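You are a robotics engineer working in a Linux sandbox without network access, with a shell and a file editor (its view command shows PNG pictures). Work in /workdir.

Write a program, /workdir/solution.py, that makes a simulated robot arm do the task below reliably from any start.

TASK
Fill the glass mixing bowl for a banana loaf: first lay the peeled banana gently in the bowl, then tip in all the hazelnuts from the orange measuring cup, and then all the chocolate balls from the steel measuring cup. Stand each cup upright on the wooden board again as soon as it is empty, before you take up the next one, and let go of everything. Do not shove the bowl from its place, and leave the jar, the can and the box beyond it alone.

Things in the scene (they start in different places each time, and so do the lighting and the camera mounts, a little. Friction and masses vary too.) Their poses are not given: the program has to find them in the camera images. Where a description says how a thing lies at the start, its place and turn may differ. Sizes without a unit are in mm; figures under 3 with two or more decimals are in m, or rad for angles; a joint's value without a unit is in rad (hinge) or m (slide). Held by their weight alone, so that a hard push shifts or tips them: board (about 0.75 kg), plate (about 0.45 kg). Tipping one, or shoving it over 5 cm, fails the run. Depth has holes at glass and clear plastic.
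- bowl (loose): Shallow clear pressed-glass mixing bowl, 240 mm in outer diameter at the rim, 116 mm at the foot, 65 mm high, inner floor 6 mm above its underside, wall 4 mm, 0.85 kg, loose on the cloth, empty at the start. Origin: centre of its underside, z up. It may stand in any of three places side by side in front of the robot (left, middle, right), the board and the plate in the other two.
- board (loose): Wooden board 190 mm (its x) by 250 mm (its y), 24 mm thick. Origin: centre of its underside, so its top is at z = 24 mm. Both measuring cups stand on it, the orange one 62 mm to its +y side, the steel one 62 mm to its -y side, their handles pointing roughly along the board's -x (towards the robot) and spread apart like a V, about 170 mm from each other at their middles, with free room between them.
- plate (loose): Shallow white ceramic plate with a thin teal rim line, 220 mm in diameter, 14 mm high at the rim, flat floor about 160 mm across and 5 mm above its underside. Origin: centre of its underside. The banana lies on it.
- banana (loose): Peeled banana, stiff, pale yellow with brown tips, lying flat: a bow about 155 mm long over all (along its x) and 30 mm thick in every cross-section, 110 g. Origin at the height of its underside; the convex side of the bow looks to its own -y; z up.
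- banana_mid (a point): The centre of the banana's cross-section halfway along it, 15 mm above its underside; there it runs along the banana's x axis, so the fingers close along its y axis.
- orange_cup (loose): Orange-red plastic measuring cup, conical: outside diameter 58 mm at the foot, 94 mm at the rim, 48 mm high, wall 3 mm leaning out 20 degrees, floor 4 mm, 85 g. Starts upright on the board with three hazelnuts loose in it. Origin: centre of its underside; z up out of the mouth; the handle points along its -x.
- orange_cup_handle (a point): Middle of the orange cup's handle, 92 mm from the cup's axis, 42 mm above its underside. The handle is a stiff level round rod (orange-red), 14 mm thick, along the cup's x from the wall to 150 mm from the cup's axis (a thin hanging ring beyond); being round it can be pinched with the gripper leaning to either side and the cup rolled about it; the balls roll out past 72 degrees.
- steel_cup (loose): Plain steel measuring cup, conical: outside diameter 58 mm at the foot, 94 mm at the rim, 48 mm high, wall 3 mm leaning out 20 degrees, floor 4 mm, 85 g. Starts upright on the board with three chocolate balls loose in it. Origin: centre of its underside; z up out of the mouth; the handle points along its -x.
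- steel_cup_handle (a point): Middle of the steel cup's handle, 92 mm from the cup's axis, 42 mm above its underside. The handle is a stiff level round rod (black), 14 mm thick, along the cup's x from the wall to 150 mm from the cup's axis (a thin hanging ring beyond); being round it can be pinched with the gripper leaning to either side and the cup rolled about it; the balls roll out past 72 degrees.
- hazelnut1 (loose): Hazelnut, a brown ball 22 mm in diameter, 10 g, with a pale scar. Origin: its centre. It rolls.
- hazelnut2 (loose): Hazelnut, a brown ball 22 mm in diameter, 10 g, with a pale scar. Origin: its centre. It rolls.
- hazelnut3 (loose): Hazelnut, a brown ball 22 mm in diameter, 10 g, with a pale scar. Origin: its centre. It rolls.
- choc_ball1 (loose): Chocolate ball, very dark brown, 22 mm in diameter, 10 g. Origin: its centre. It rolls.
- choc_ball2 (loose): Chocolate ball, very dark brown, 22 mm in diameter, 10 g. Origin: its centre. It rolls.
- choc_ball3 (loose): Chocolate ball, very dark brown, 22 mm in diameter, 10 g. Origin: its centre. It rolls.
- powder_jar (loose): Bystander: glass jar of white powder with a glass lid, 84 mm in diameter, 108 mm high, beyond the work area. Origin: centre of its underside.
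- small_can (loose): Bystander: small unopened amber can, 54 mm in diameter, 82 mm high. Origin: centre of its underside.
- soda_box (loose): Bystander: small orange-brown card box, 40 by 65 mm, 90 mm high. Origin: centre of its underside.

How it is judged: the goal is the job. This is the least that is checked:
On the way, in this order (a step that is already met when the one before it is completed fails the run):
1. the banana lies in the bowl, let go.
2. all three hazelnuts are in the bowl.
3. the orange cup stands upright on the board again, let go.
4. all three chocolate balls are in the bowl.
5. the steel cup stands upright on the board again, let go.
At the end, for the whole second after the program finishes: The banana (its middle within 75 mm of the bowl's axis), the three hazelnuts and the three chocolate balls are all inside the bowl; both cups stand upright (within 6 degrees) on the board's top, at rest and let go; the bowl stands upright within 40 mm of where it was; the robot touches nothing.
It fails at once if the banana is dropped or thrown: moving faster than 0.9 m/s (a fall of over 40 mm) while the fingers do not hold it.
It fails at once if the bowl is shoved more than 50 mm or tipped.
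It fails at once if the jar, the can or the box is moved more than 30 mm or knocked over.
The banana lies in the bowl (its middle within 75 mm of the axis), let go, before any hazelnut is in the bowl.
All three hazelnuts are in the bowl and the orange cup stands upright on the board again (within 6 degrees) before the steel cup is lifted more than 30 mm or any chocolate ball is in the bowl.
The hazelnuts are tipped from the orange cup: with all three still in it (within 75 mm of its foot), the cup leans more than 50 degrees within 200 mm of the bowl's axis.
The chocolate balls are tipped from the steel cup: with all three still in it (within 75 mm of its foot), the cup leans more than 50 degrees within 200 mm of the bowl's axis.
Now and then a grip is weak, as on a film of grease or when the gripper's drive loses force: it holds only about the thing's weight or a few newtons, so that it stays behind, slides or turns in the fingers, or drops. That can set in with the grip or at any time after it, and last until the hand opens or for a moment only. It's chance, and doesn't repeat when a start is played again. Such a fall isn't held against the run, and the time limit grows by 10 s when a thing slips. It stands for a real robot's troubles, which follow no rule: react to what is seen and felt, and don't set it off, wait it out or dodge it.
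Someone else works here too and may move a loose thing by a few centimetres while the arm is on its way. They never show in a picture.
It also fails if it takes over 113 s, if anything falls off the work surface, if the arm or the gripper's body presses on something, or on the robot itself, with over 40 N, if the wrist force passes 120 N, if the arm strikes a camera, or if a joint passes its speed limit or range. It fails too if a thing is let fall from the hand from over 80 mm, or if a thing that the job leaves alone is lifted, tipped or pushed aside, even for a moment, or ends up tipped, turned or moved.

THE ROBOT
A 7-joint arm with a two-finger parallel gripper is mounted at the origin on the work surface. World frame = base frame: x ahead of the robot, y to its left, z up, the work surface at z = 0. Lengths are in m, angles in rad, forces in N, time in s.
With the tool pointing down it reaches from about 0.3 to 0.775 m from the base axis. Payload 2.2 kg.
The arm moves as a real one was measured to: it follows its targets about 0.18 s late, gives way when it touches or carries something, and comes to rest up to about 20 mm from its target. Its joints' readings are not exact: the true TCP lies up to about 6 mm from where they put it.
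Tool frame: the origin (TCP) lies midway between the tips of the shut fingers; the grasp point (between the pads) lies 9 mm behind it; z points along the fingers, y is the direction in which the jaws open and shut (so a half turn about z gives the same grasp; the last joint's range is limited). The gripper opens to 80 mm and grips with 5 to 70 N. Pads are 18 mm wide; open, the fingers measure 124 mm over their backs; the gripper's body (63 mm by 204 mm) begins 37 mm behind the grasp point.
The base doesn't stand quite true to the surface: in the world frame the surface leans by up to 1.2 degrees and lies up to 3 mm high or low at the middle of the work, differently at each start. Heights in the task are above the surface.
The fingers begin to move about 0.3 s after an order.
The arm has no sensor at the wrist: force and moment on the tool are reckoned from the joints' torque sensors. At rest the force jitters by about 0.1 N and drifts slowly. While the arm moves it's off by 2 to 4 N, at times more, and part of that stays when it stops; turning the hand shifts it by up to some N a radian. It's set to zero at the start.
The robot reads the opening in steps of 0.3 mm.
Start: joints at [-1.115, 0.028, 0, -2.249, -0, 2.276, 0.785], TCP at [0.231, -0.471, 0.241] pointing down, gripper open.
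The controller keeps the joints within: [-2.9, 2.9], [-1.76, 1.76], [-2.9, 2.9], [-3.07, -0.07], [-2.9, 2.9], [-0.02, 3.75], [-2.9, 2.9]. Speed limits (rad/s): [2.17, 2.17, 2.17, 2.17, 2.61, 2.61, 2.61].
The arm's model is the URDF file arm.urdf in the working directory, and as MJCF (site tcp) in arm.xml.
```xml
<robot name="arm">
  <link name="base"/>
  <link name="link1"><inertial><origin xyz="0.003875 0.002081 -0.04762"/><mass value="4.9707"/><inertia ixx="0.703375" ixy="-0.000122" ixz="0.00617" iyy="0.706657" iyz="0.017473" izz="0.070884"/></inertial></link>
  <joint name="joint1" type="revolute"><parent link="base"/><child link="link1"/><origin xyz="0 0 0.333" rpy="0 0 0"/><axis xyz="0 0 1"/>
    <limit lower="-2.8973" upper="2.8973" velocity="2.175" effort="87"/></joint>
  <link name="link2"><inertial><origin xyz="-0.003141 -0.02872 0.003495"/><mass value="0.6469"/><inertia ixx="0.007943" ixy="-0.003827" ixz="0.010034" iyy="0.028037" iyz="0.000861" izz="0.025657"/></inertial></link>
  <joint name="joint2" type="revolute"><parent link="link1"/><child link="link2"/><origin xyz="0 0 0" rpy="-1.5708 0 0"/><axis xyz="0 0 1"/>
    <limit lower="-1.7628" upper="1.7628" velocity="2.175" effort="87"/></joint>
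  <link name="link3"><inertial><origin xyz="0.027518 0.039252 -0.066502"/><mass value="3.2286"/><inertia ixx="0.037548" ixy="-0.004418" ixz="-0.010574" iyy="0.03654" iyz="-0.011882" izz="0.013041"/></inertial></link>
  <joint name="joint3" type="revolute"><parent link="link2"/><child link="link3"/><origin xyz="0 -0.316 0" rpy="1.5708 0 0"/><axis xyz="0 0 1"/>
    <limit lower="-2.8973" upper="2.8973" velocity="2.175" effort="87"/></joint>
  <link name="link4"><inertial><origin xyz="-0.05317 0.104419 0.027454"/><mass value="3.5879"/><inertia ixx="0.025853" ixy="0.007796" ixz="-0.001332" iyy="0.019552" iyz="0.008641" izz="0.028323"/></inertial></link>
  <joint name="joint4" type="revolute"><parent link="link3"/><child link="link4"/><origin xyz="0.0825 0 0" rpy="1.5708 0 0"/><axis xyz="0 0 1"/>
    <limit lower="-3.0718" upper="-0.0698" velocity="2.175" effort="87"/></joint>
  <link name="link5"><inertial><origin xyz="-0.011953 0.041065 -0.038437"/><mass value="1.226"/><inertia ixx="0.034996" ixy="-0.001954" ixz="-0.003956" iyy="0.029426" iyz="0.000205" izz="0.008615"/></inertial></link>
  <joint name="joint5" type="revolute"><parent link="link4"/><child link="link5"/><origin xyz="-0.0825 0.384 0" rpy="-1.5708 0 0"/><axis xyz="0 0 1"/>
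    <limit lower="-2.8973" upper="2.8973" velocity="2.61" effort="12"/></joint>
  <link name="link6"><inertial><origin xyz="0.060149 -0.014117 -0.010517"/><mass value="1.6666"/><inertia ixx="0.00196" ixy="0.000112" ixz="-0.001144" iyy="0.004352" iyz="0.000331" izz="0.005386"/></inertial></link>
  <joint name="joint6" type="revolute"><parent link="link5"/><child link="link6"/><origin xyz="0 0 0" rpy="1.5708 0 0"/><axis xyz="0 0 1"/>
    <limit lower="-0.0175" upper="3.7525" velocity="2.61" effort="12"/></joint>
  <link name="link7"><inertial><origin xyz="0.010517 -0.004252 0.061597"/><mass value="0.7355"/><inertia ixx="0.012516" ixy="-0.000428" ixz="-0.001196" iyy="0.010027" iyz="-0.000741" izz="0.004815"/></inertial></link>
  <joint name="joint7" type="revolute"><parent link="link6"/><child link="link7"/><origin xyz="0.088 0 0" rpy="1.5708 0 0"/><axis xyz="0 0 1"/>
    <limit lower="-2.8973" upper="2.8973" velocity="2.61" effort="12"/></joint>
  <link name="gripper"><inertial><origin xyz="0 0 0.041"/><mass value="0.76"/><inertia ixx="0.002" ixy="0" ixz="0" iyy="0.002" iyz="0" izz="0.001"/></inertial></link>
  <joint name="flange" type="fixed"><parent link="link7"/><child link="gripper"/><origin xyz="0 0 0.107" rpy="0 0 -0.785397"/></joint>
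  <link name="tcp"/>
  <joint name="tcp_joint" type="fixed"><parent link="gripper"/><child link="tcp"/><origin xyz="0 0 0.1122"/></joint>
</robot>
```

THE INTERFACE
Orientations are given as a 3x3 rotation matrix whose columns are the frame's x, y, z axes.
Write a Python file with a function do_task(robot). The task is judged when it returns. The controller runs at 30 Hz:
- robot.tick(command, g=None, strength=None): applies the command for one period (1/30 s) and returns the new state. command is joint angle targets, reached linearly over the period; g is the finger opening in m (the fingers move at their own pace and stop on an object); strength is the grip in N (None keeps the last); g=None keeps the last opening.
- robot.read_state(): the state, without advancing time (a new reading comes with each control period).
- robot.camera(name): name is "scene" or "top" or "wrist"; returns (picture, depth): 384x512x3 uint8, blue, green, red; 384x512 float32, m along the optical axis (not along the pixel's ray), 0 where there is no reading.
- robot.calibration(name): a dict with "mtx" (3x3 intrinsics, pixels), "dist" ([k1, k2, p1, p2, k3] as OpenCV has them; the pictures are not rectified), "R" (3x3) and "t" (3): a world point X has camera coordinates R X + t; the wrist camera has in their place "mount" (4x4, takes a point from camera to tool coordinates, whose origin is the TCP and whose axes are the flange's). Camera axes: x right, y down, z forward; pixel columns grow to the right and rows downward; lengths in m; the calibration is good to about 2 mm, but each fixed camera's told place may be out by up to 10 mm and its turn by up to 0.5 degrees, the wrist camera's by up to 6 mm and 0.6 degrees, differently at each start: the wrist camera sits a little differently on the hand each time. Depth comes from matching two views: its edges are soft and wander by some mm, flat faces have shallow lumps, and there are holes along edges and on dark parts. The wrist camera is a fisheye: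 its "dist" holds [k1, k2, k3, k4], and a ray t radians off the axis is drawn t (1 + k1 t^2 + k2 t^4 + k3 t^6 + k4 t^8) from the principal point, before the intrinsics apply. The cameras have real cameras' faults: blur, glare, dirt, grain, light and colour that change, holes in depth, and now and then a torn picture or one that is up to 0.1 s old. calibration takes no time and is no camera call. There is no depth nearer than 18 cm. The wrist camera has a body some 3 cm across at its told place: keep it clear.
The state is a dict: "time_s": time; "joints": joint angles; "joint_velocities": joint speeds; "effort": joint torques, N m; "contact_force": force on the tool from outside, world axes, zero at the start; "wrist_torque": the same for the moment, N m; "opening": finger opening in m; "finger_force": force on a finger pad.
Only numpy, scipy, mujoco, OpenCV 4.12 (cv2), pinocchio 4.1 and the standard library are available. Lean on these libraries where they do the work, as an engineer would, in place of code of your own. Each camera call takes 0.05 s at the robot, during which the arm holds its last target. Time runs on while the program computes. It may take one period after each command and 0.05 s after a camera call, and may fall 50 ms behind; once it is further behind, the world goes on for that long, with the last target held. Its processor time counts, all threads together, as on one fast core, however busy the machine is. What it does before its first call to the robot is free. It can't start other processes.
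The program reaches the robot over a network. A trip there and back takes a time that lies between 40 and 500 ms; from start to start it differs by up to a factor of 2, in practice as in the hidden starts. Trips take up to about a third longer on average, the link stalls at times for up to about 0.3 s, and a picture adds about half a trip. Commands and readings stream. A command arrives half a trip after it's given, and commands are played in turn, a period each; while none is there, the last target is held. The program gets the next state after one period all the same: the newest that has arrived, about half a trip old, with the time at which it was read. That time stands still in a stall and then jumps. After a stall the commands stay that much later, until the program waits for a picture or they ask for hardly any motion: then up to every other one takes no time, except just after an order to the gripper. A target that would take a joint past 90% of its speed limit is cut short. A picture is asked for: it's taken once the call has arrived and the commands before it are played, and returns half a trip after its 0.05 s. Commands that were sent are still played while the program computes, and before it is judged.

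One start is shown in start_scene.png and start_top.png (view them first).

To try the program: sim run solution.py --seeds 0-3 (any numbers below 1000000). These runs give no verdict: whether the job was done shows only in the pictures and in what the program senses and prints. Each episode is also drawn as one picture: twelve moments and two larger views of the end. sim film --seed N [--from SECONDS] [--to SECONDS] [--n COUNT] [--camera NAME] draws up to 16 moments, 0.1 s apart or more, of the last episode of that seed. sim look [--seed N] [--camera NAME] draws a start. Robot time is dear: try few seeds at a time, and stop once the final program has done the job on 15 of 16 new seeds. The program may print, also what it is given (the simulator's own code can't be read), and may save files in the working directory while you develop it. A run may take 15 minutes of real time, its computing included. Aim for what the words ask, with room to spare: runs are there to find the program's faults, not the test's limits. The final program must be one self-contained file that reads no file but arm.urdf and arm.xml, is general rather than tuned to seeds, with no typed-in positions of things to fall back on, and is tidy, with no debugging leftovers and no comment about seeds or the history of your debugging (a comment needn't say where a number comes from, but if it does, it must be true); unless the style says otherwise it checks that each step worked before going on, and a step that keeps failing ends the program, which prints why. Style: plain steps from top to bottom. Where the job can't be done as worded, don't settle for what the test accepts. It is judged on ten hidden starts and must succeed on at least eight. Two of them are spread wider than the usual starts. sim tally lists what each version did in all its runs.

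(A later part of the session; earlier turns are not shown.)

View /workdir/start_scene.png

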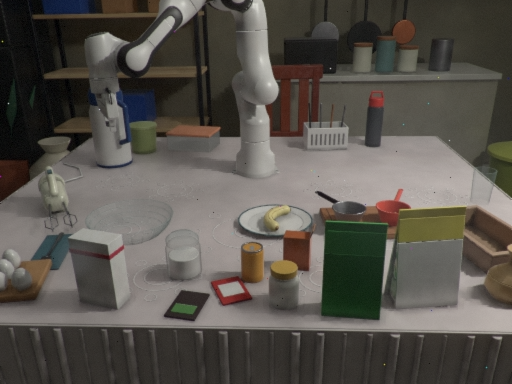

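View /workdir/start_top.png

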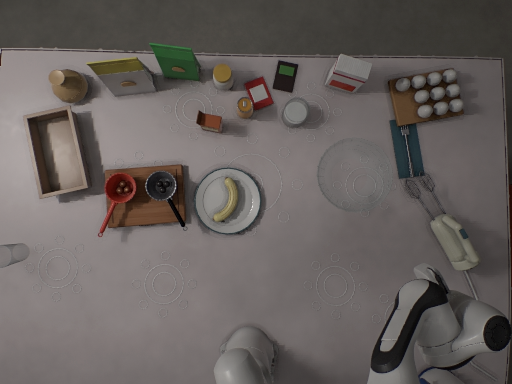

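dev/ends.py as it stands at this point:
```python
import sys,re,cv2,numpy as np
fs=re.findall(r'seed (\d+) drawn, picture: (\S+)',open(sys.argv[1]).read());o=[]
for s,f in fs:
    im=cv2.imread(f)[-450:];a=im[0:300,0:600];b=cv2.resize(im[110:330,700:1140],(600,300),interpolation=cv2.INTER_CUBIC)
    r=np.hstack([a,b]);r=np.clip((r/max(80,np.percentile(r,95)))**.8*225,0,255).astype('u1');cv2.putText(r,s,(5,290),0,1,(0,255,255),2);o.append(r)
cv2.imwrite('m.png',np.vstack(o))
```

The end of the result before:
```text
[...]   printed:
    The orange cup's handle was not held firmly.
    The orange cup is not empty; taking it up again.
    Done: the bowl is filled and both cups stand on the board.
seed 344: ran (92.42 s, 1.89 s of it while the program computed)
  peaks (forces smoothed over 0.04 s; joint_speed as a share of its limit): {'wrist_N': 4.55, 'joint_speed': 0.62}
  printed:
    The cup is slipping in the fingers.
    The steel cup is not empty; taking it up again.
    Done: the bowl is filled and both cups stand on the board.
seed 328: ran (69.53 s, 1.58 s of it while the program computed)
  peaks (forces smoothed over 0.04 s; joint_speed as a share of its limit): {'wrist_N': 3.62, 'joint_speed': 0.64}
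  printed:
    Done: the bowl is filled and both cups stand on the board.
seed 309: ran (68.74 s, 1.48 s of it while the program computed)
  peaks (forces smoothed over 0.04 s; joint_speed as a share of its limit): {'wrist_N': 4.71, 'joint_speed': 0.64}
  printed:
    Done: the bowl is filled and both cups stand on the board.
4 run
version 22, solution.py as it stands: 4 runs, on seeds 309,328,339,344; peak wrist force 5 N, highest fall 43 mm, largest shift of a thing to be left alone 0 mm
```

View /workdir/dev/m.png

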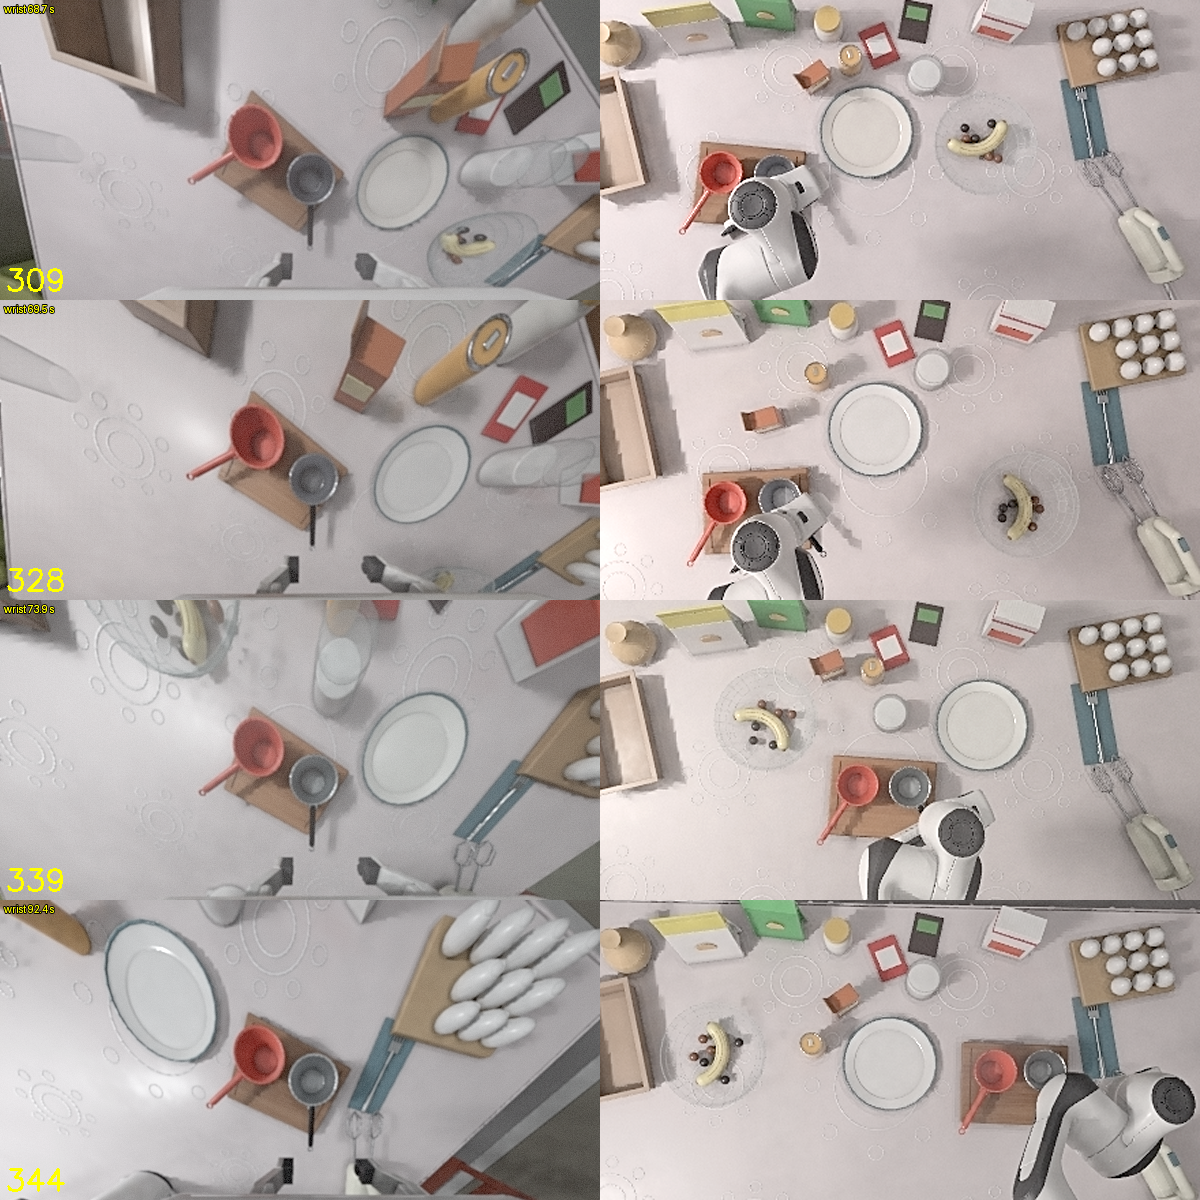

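```bash
cd /workdir; md5sum solution.py; sim run solution.py --seeds 320,321,334,317 > dev/o1; grep -v drawn dev/o1; sim tally | tail -1; cd dev; python3 ends.py o1
```

```text
01638a43286f162dd124c0ef06f796f5  solution.py
seed 320: ran (72.97 s, 1.74 s of it while the program computed)
  peaks (forces smoothed over 0.04 s; joint_speed as a share of its limit): {'wrist_N': 7.49, 'joint_speed': 0.6}
  printed:
    Done: the bowl is filled and both cups stand on the board.
seed 321: ran (79.18 s, 1.65 s of it while the program computed)
  peaks (forces smoothed over 0.04 s; joint_speed as a share of its limit): {'wrist_N': 8.77, 'joint_speed': 0.66}
  printed:
    The grip on the banana is weak; putting it down again.
    Done: the bowl is filled and both cups stand on the board.
seed 334: ran (70.45 s, 1.48 s of it while the program computed)
  peaks (forces smoothed over 0.04 s; joint_speed as a share of its limit): {'wrist_N': 5.62, 'joint_speed': 0.63}
  printed:
    Done: the bowl is filled and both cups stand on the board.
seed 317: ran (76.48 s, 1.45 s of it while the program computed)
  peaks (forces smoothed over 0.04 s; joint_speed as a share of its limit): {'wrist_N': 4.63, 'joint_speed': 0.62}
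  printed:
    The steel cup's handle was not held firmly.
    The steel cup is not empty; taking it up again.
    Done: the bowl is filled and both cups stand on the board.
4 run
version 22, solution.py as it stands: 8 runs, on seeds 309,317,320-321,328,334,339,344; peak wrist force 9 N, highest fall 48 mm, largest shift of a thing to be left alone 1 mm
```

View /workdir/dev/m.png

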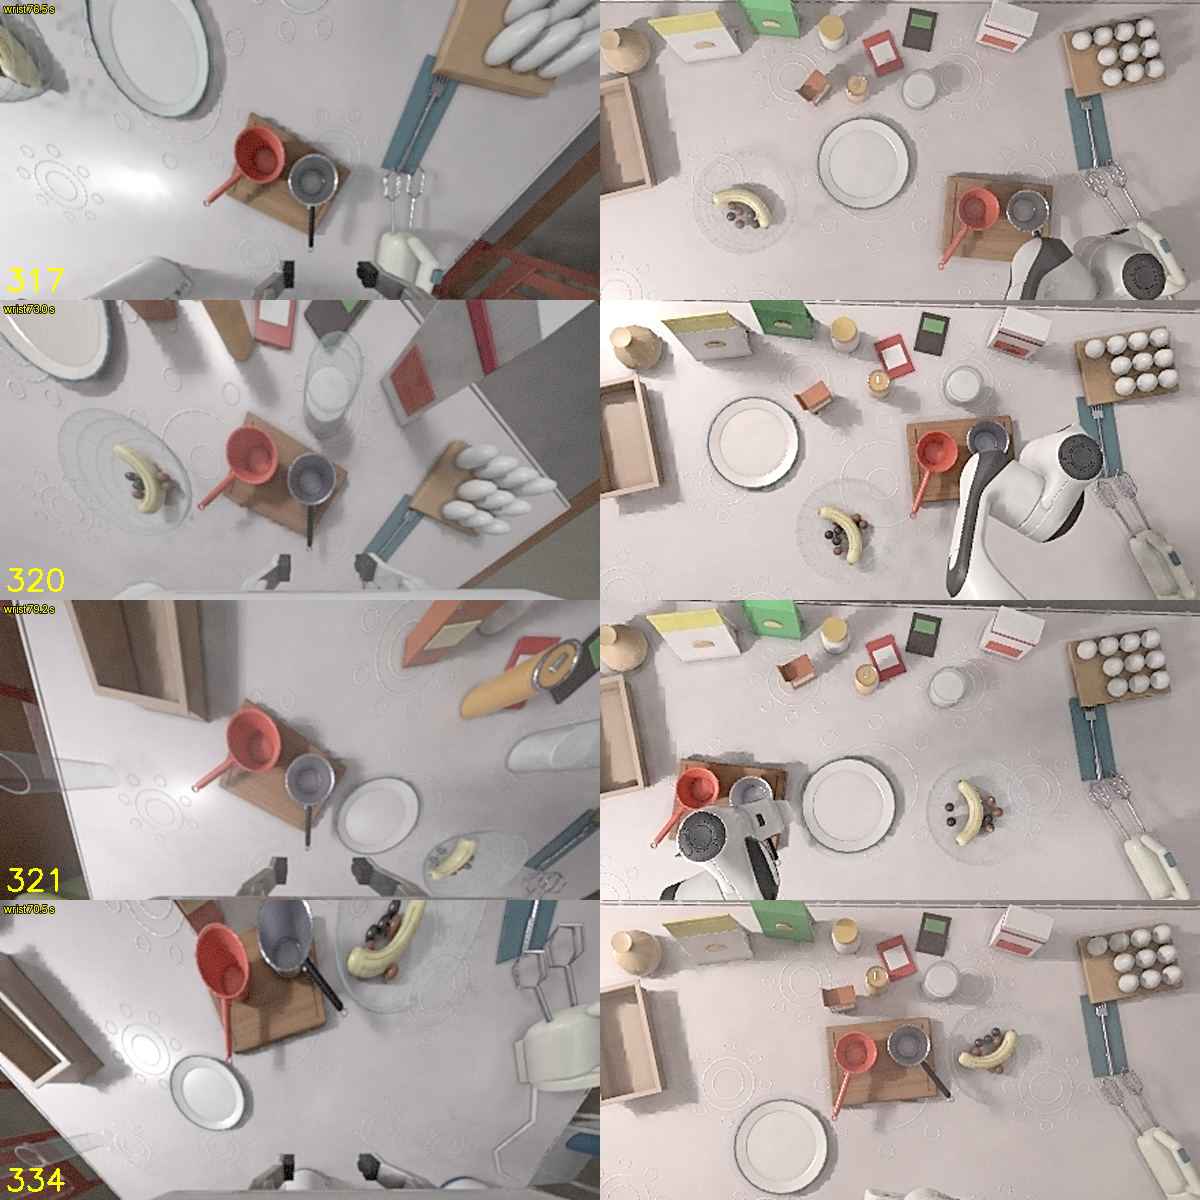

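```bash
cd /workdir; cp dev/o1 dev/o_b2; sim run solution.py --seeds 342,312,324,326 > dev/o1; grep -v drawn dev/o1; sim tally | tail -1; cd dev; python3 ends.py o1; cat ends.py
```

View /workdir/dev/m.png

```text
seed 342: ran (71.46 s, 1.62 s of it while the program computed)
  peaks (forces smoothed over 0.04 s; joint_speed as a share of its limit): {'wrist_N': 5.39, 'joint_speed': 0.63}
  printed:
    Done: the bowl is filled and both cups stand on the board.
seed 312: ran (65.71 s, 1.57 s of it while the program computed)
  peaks (forces smoothed over 0.04 s; joint_speed as a share of its limit): {'wrist_N': 3.84, 'joint_speed': 0.63}
  printed:
    Done: the bowl is filled and both cups stand on the board.
seed 324: ran (84.78 s, 1.62 s of it while the program computed)
  peaks (forces smoothed over 0.04 s; joint_speed as a share of its limit): {'wrist_N': 3.41, 'joint_speed': 0.63}
  printed:
    The banana was not held; trying again.
    The steel cup's handle was not held firmly.
    The steel cup is not empty; taking it up again.
    Done: the bowl is filled and both cups stand on the board.
seed 326: ran (91.19 s, 2.03 s of it while the program computed)
  peaks (forces smoothed over 0.04 s; joint_speed as a share of its limit): {'wrist_N': 4.05, 'joint_speed': 0.62}
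  printed:
    The orange cup's handle was not held firmly.
    The orange cup is not empty; taking it up again.
    The orange cup's handle was not held firmly.
    The orange cup is not empty; taking it up again.
    The cup is slipping in the fingers.
    The orange cup is not empty; taking it up again.
    Done: the bowl is filled and both cups stand on the board.
4 run
version 22, solution.py as it stands: 12 runs, on seeds 309,312,317,320-321,324,326,328,334,339,342,344; peak wrist force 9 N, highest fall 48 mm, largest shift of a thing to be left alone 1 mm
import sys,re,cv2,numpy as np
fs=re.findall(r'seed (\d+) drawn, picture: (\S+)',open(sys.argv[1]).read());o=[]
for s,f in fs:
    im=cv2.imread(f)[-450:];a=im[0:300,0:600];b=cv2.resize(im[110:330,700:1140],(600,300),interpolation=cv2.INTER_CUBIC)
    r=np.hstack([a,b]);r=np.clip((r/max(80,np.percentile(r,95)))**.8*225,0,255).astype('u1');cv2.putText(r,s,(5,290),0,1,(0,255,255),2);o.append(r)
cv2.imwrite('m.png',np.vstack(o))
```

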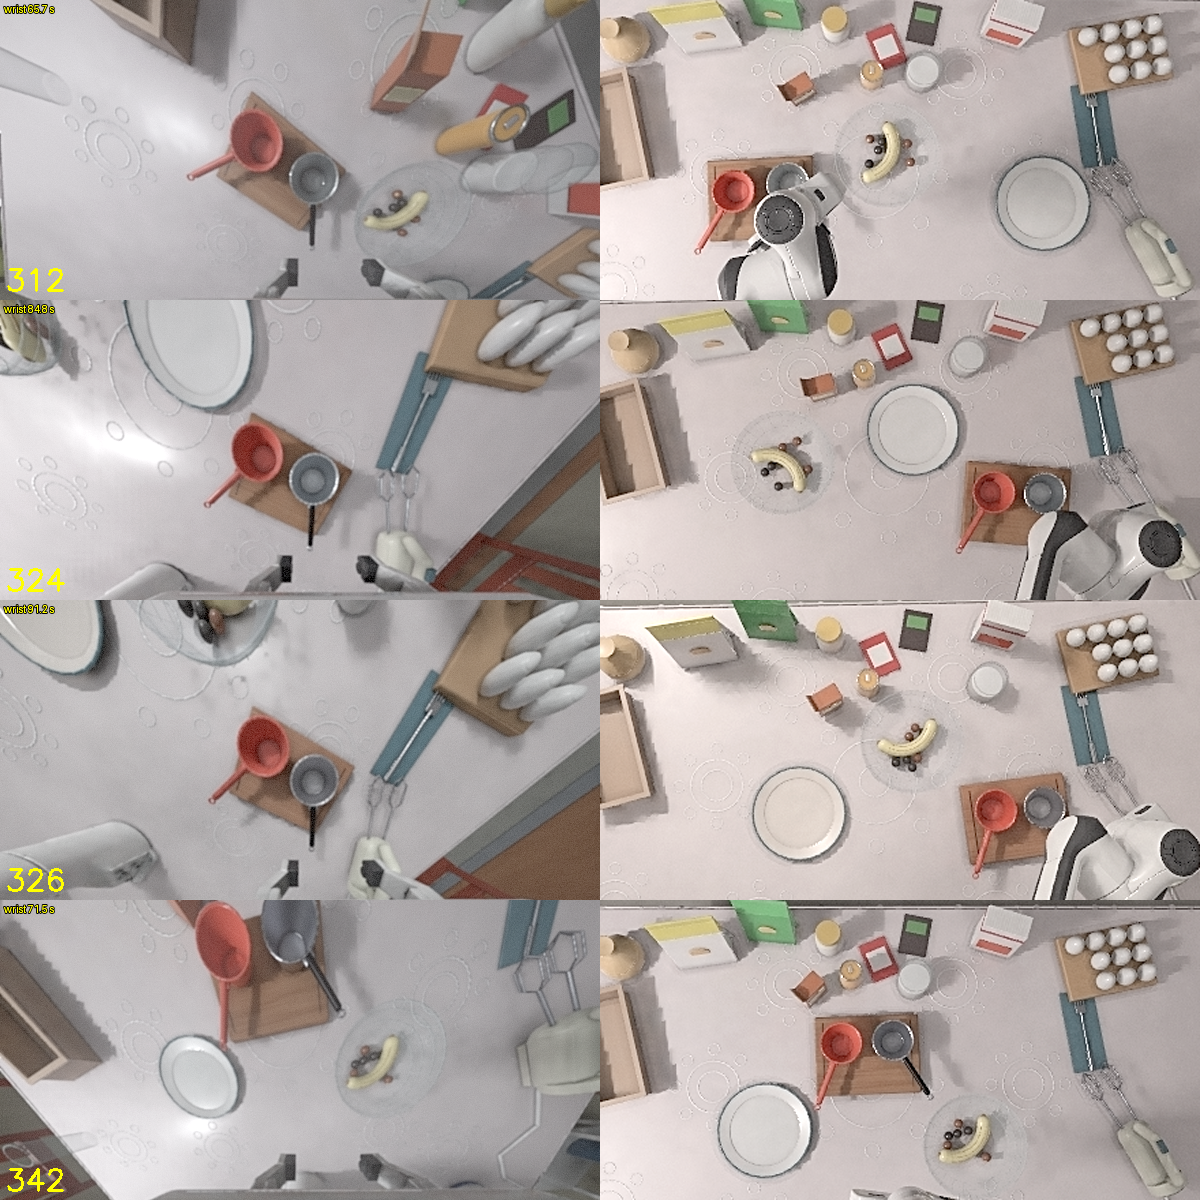

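```bash
cd /workdir; cp dev/o1 dev/o_b3; sim film --seed 326 --from 22 --to 52 --n 16; grep -n "not held firmly" -B45 -A25 solution.py | sed -n 1,120p
```

```bash
cd /workdir; sim run solution.py --seeds 319,307,308,303 > dev/o1; grep -v drawn dev/o1; sim tally | tail -1; cd dev; python3 ends.py o1
```

View /workdir/dev/m.png

```text
picture: /workdir/pics/part_8_326.png
1052-    """Settle a doubtful count of the balls in the bowl, from close above it if need be."""
1053-    if scene.accounts_for(name, wanted, scene.look_from_top()):
1054-        return
1055-    arm.travel(hand_down(scene.bowl[:3, 3] + [0, 0, LOOK_HEIGHT], bearing(scene.bowl[:3, 3])) @ pose([-0.05, 0, 0]))
1056-    if not any(scene.accounts_for(name, wanted, scene.look_at_bowl()) for _ in range(2)):
1057-        raise StepFailed(f"a ball from the {name} cup is not in the bowl and cannot be found")
1058-
1059-
1060-def pinch(roll, lean, reach):
1061-    """The grip that holds the handle at a reach from the cup's axis, rolled about it and leaning along it."""
1062-    return pose([-reach, 0, HANDLE_HEIGHT], 0, 0, roll) @ pose(pitch=lean, roll=np.pi) @ pose([0, 0, PAD_DEPTH])
1063-
1064-
1065-def choose_pinch(arm, cup, obstacles, floor):
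1066-    """The squarest pinch that keeps the hand upright and clear of everything."""
1067-    options = []
1068-    rolls, leans = np.radians([0, 12, -12, 24, -24, 33, -33, 48, -48, 63, -63]), np.radians([0, 15, -15, 30, -30])
1069-    for roll, lean, reach in product(rolls, leans, (PINCH_REACH, 0.1, 0.12)):
1070-        hand = cup @ pinch(roll, lean, reach)
1071-        cost = abs(roll) + abs(lean) + 0.8 * (np.pi - tilt(hand)) + 10 * (reach - PINCH_REACH)
1072-        if underside(hand) > floor + 0.012 and tilt(hand) > np.radians(125):
1073-            options.append((cost, roll, lean, reach))
1074-    obstacles = obstacles[np.linalg.norm(obstacles - cup[:3, 3], axis=1) < 0.35]
1075-    foreign = obstacles[np.minimum(*cup_distances(transform(np.linalg.inv(cup), obstacles))) > 0.007]
1076-    for room, in_the_way in ((0.016, 4), (0.005, 4), (0.005, np.inf)):
1077-        for _, *choice in sorted(options)[:50]:
1078-            hand = cup @ pinch(*choice)
1079-            if (in_fingers_way(hand, 0.06, foreign) < in_the_way
1080-                    and clearance([hand, backed(hand, 0.04)], obstacles) > room and arm.can_reach(hand)):
1081-                return pinch(*choice)
1082-    raise StepFailed("there is no room for the hand at the cup's handle")
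1083-
1084-
1085-def pick_up_cup(arm, scene, name, view):
1086-    """Pinch the handle. Returns the grip, or None if the pinch did not take."""
1087-    cup = scene.cups[name]
1088-    if scene.on_board(cup):
1089-        handle = transform(cup, [-PINCH_REACH, 0, HANDLE_HEIGHT])
1090-        cup = pose(handle, heading(cup)) @ pose([PINCH_REACH, 0, -HANDLE_HEIGHT])
1091-    grip = choose_pinch(arm, cup, scene.obstacles(view), view.surface(cup[:3, 3]))
1092-    hand = cup @ grip
1093-    if abs(wrap(heading(hand) - heading(arm.target))) > 0.6:
1094-        arm.travel(at_height(hand, arm.target[2, 3]))
1095-    if arm.descend(hand) and arm.grip(2 * HANDLE_RADIUS, 70, weight=1.0):
1096-        return grip
1097:    print(f"The {name} cup's handle was not held firmly.")
1098-    arm.release(0.045)
1099-    arm.move(backed(arm.target, 0.05))
1100-    return None
1101-
1102-
1103-def slipped(arm, scene, grip):
1104-    """Whether the pinch feels weak, or the wrist camera shows that the cup has moved in it."""
1105-    if not arm.weak():
1106-        _, picture, _ = scene.wrist.snap()
1107-        seen = find_grip(scene.wrist, picture, grip)
1108-        if not arm.weak() and not differs(grip, seen):
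1109-            return False
1110-    print("The cup is slipping in the fingers.")
1111-    return True
1112-
1113-
1114-def differs(grip, seen):
1115-    change = difference(grip, seen)
1116-    return np.linalg.norm(change[3:]) > np.radians(11) or abs(change[0]) > 0.016
1117-
1118-
1119-def tipping(bowl, yaw, start_height):
1120-    """Poses of a cup as it tips forward over its far lip, just short of the bowl's middle."""
1121-    poses = []
1122-    for pitch in np.linspace(0, POUR_ANGLE, 16):
```

```text
seed 319: ran (75.48 s, 1.64 s of it while the program computed)
  peaks (forces smoothed over 0.04 s; joint_speed as a share of its limit): {'wrist_N': 4.9, 'joint_speed': 0.64}
  printed:
    Done: the bowl is filled and both cups stand on the board.
seed 307: ran (83.65 s, 1.79 s of it while the program computed)
  peaks (forces smoothed over 0.04 s; joint_speed as a share of its limit): {'wrist_N': 3.71, 'joint_speed': 0.64}
  printed:
    The cup is slipping in the fingers.
    The steel cup is not empty; taking it up again.
    Done: the bowl is filled and both cups stand on the board.
seed 308: ran (72.03 s, 1.43 s of it while the program computed)
  peaks (forces smoothed over 0.04 s; joint_speed as a share of its limit): {'wrist_N': 4.14, 'joint_speed': 0.65}
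  printed:
    Done: the bowl is filled and both cups stand on the board.
seed 303: ran (66.63 s, 1.52 s of it while the program computed)
  peaks (forces smoothed over 0.04 s; joint_speed as a share of its limit): {'wrist_N': 3.09, 'joint_speed': 0.65}
  printed:
    Done: the bowl is filled and both cups stand on the board.
4 run
version 22, solution.py as it stands: 16 runs, on seeds 303,307-309,312,317,319-321,324,326,328,334,339,342,344; peak wrist force 9 N, highest fall 48 mm, largest shift of a thing to be left alone 1 mm
```

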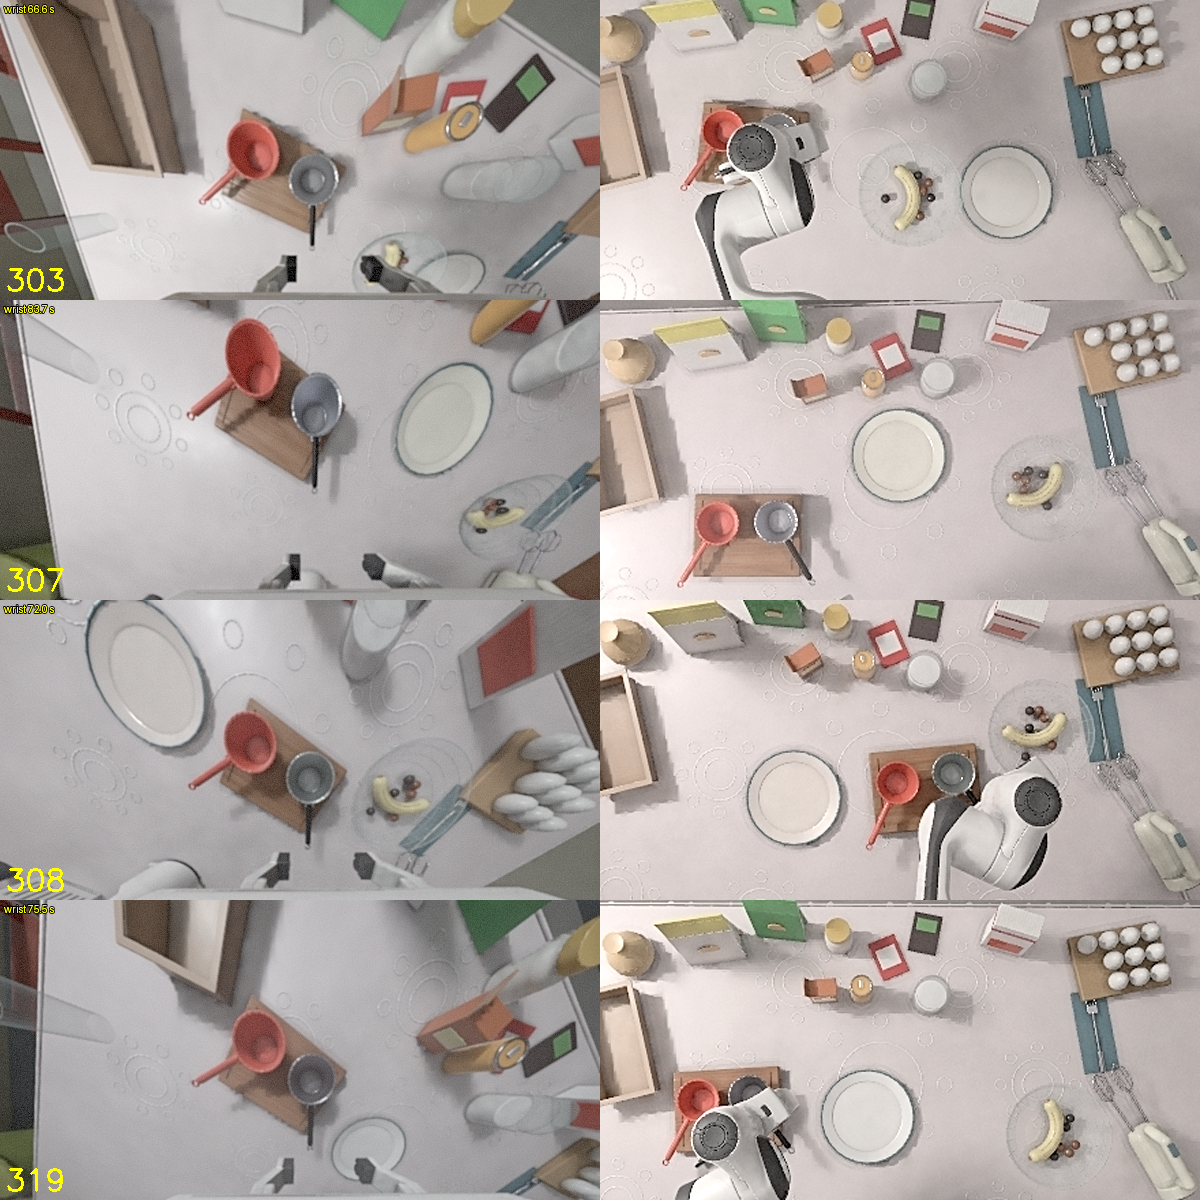

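```bash
cd /workdir; cp dev/o1 dev/o_b4; grep "308 drawn" dev/o1; sim film --seed 308 --from 54 --to 72 --n 6 --camera scene; sim film --seed 308 --from 54 --to 72 --n 12 --camera wrist
```

View /workdir/pics/part_8_326.png

```text
seed 308 drawn, picture: /workdir/pics/film_69_308.png
picture: /workdir/pics/part_9_308.png
picture: /workdir/pics/part_10_308.png
```

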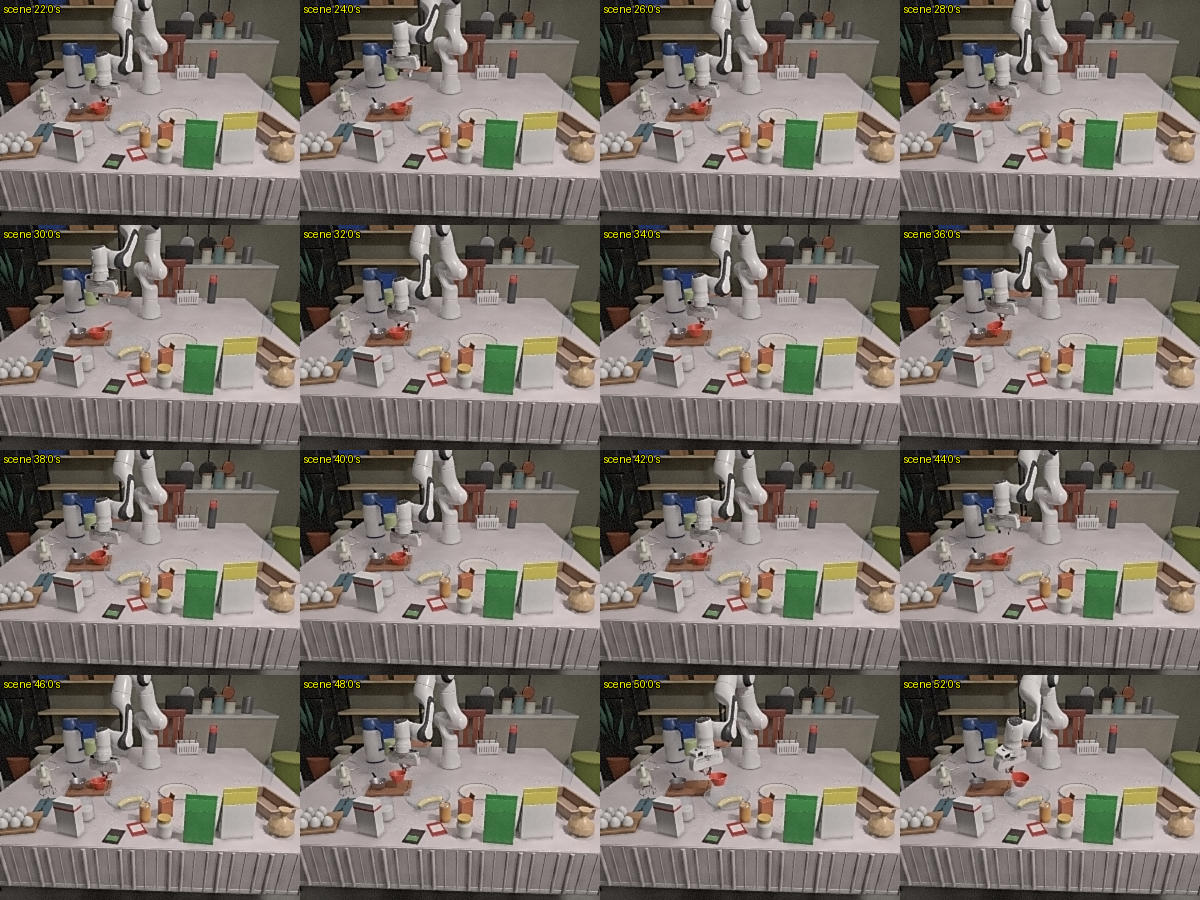

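View /workdir/pics/part_10_308.png

```bash
cd /workdir; python3 -c "
import cv2,numpy as np
im=cv2.imread('pics/film_69_308.png')[-450:]
a=cv2.resize(im[150:260,330:490],None,fx=5,fy=5,interpolation=cv2.INTER_CUBIC)
b=cv2.resize(im[150:260,970:1080],None,fx=5,fy=5,interpolation=cv2.INTER_CUBIC)
r=np.hstack([a,b]).astype(float);r=np.clip(r/np.percentile(r,99)*255,0,255)
cv2.imwrite('dev/z.png',r.astype('u1'))"
```

View /workdir/dev/z.png

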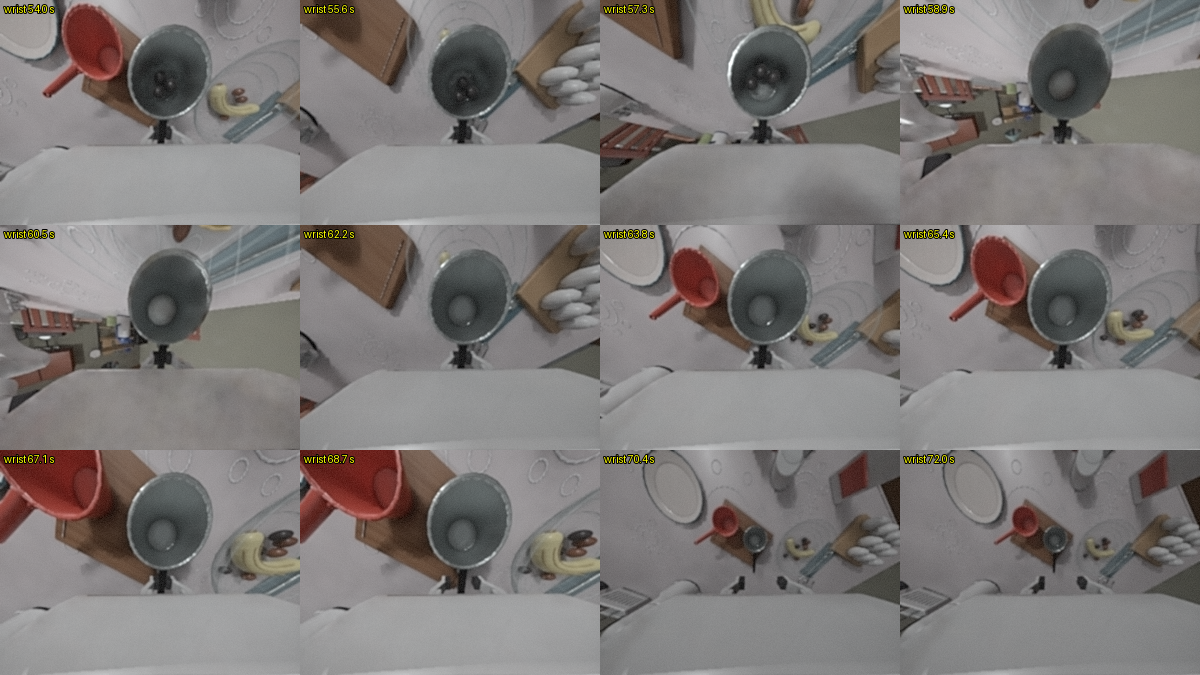

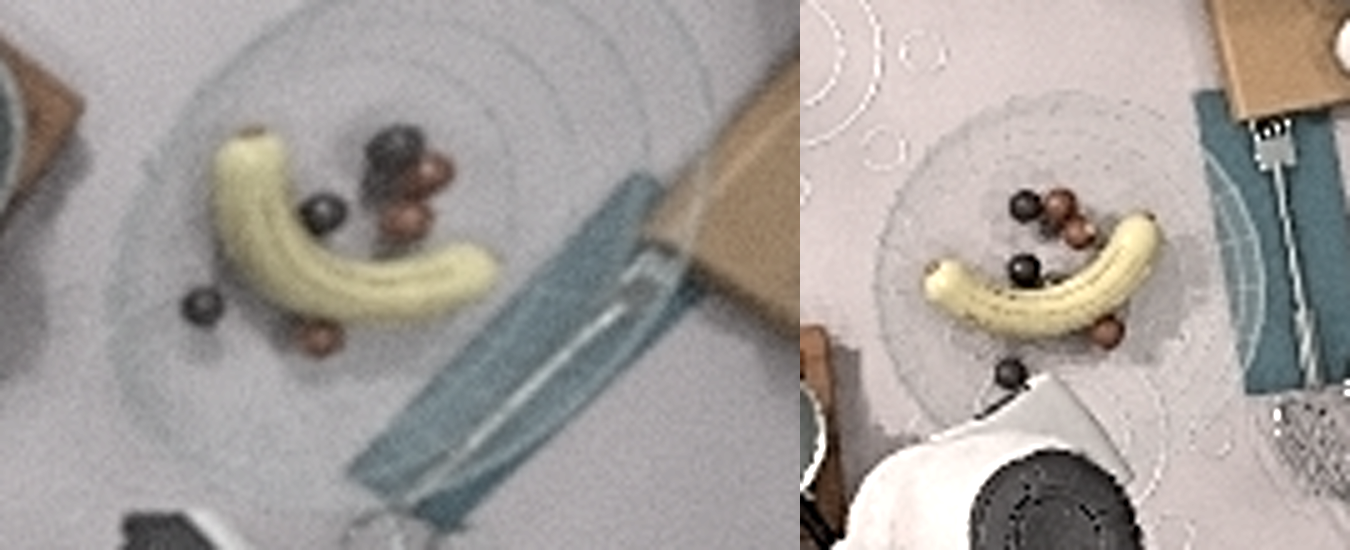

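```bash
cd /workdir; sim film --seed 308 --from 63 --to 72 --n 4 --camera scene; sim film --seed 308 --from 63 --to 72 --n 8 --camera top; python3 -c "
import cv2,glob,os
for f in sorted(glob.glob('pics/part_*_308.png'),key=os.path.getmtime): print(f,cv2.imread(f).shape)"
```

```text
picture: /workdir/pics/part_11_308.png
picture: /workdir/pics/part_12_308.png
pics/part_9_308.png (600, 1200, 3)
pics/part_10_308.png (675, 1200, 3)
pics/part_11_308.png (900, 1200, 3)
pics/part_12_308.png (900, 1200, 3)
```

```bash
cd /workdir; python3 -c "
import cv2,numpy as np
im=cv2.imread('pics/part_11_308.png');o=[]
for r in (0,1):
  for c in (0,1):
    t=im[450*r:450*r+450,600*c:600*c+600][200:300,70:230];o.append(cv2.resize(t,None,fx=4,fy=4,interpolation=cv2.INTER_CUBIC))
cv2.imwrite('dev/z.png',np.vstack([np.hstack(o[:2]),np.hstack(o[2:])]))"
```

View /workdir/dev/z.png

View /workdir/pics/part_12_308.png

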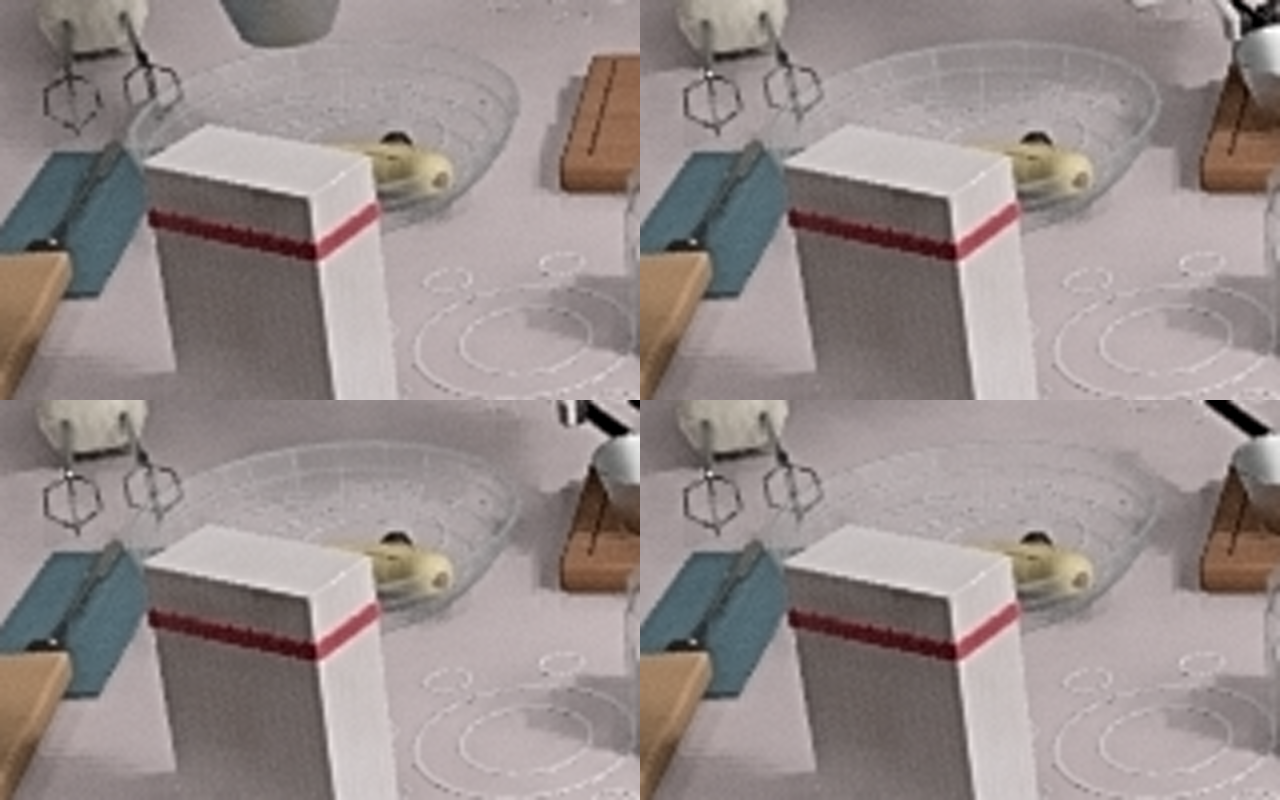

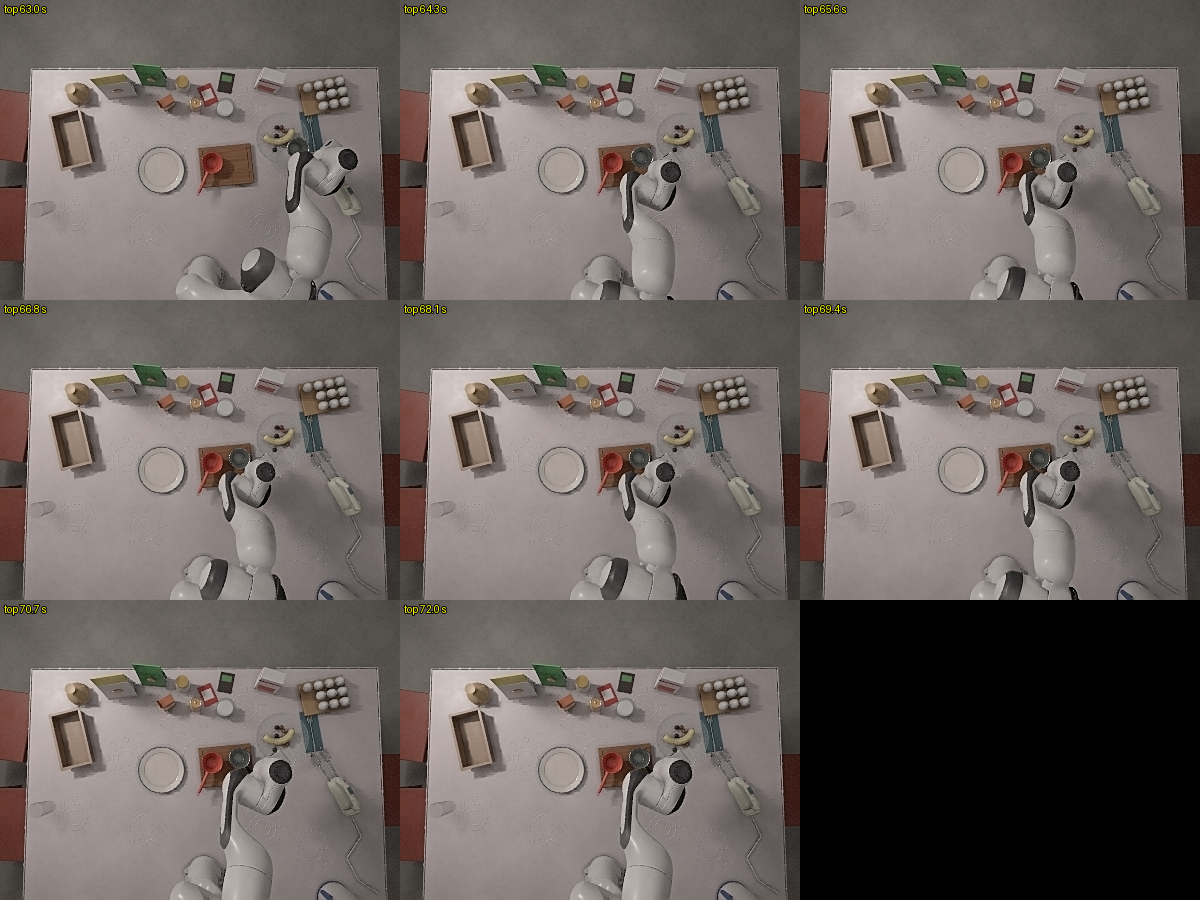

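```bash
cd /workdir; rm -rf __pycache__; md5sum solution.py; sim tally | tail -5; grep -nE "^import|^from|open\(|imwrite|seed" solution.py; ls
```

```text
01638a43286f162dd124c0ef06f796f5  solution.py
version 18, dev_s.py: 1 runs, on seeds 15; peak wrist force 4 N, highest fall 26 mm, largest shift of a thing to be left alone 0 mm
version 19, solution.py: 4 runs, on seeds 100-103; peak wrist force 6 N, highest fall 32 mm, largest shift of a thing to be left alone 144 mm
version 20, dev.py: 1 runs, on seeds 103; peak wrist force 4 N, highest fall 28 mm, largest shift of a thing to be left alone 0 mm
version 21, solution.py: 16 runs, on seeds 200-215; peak wrist force 7 N, highest fall 55 mm, largest shift of a thing to be left alone 1 mm
version 22, solution.py as it stands: 16 runs, on seeds 303,307-309,312,317,319-321,324,326,328,334,339,342,344; peak wrist force 9 N, highest fall 48 mm, largest shift of a thing to be left alone 1 mm
8:from contextlib import suppress
9:from itertools import product
11:import cv2
12:import mujoco
13:import numpy as np
14:from scipy.optimize import least_squares
15:from scipy.spatial import KDTree
16:from scipy.spatial.transform import Rotation
arm.urdf
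arm.xml
dev
pics
solution.py
start_scene.png
start_top.png
```

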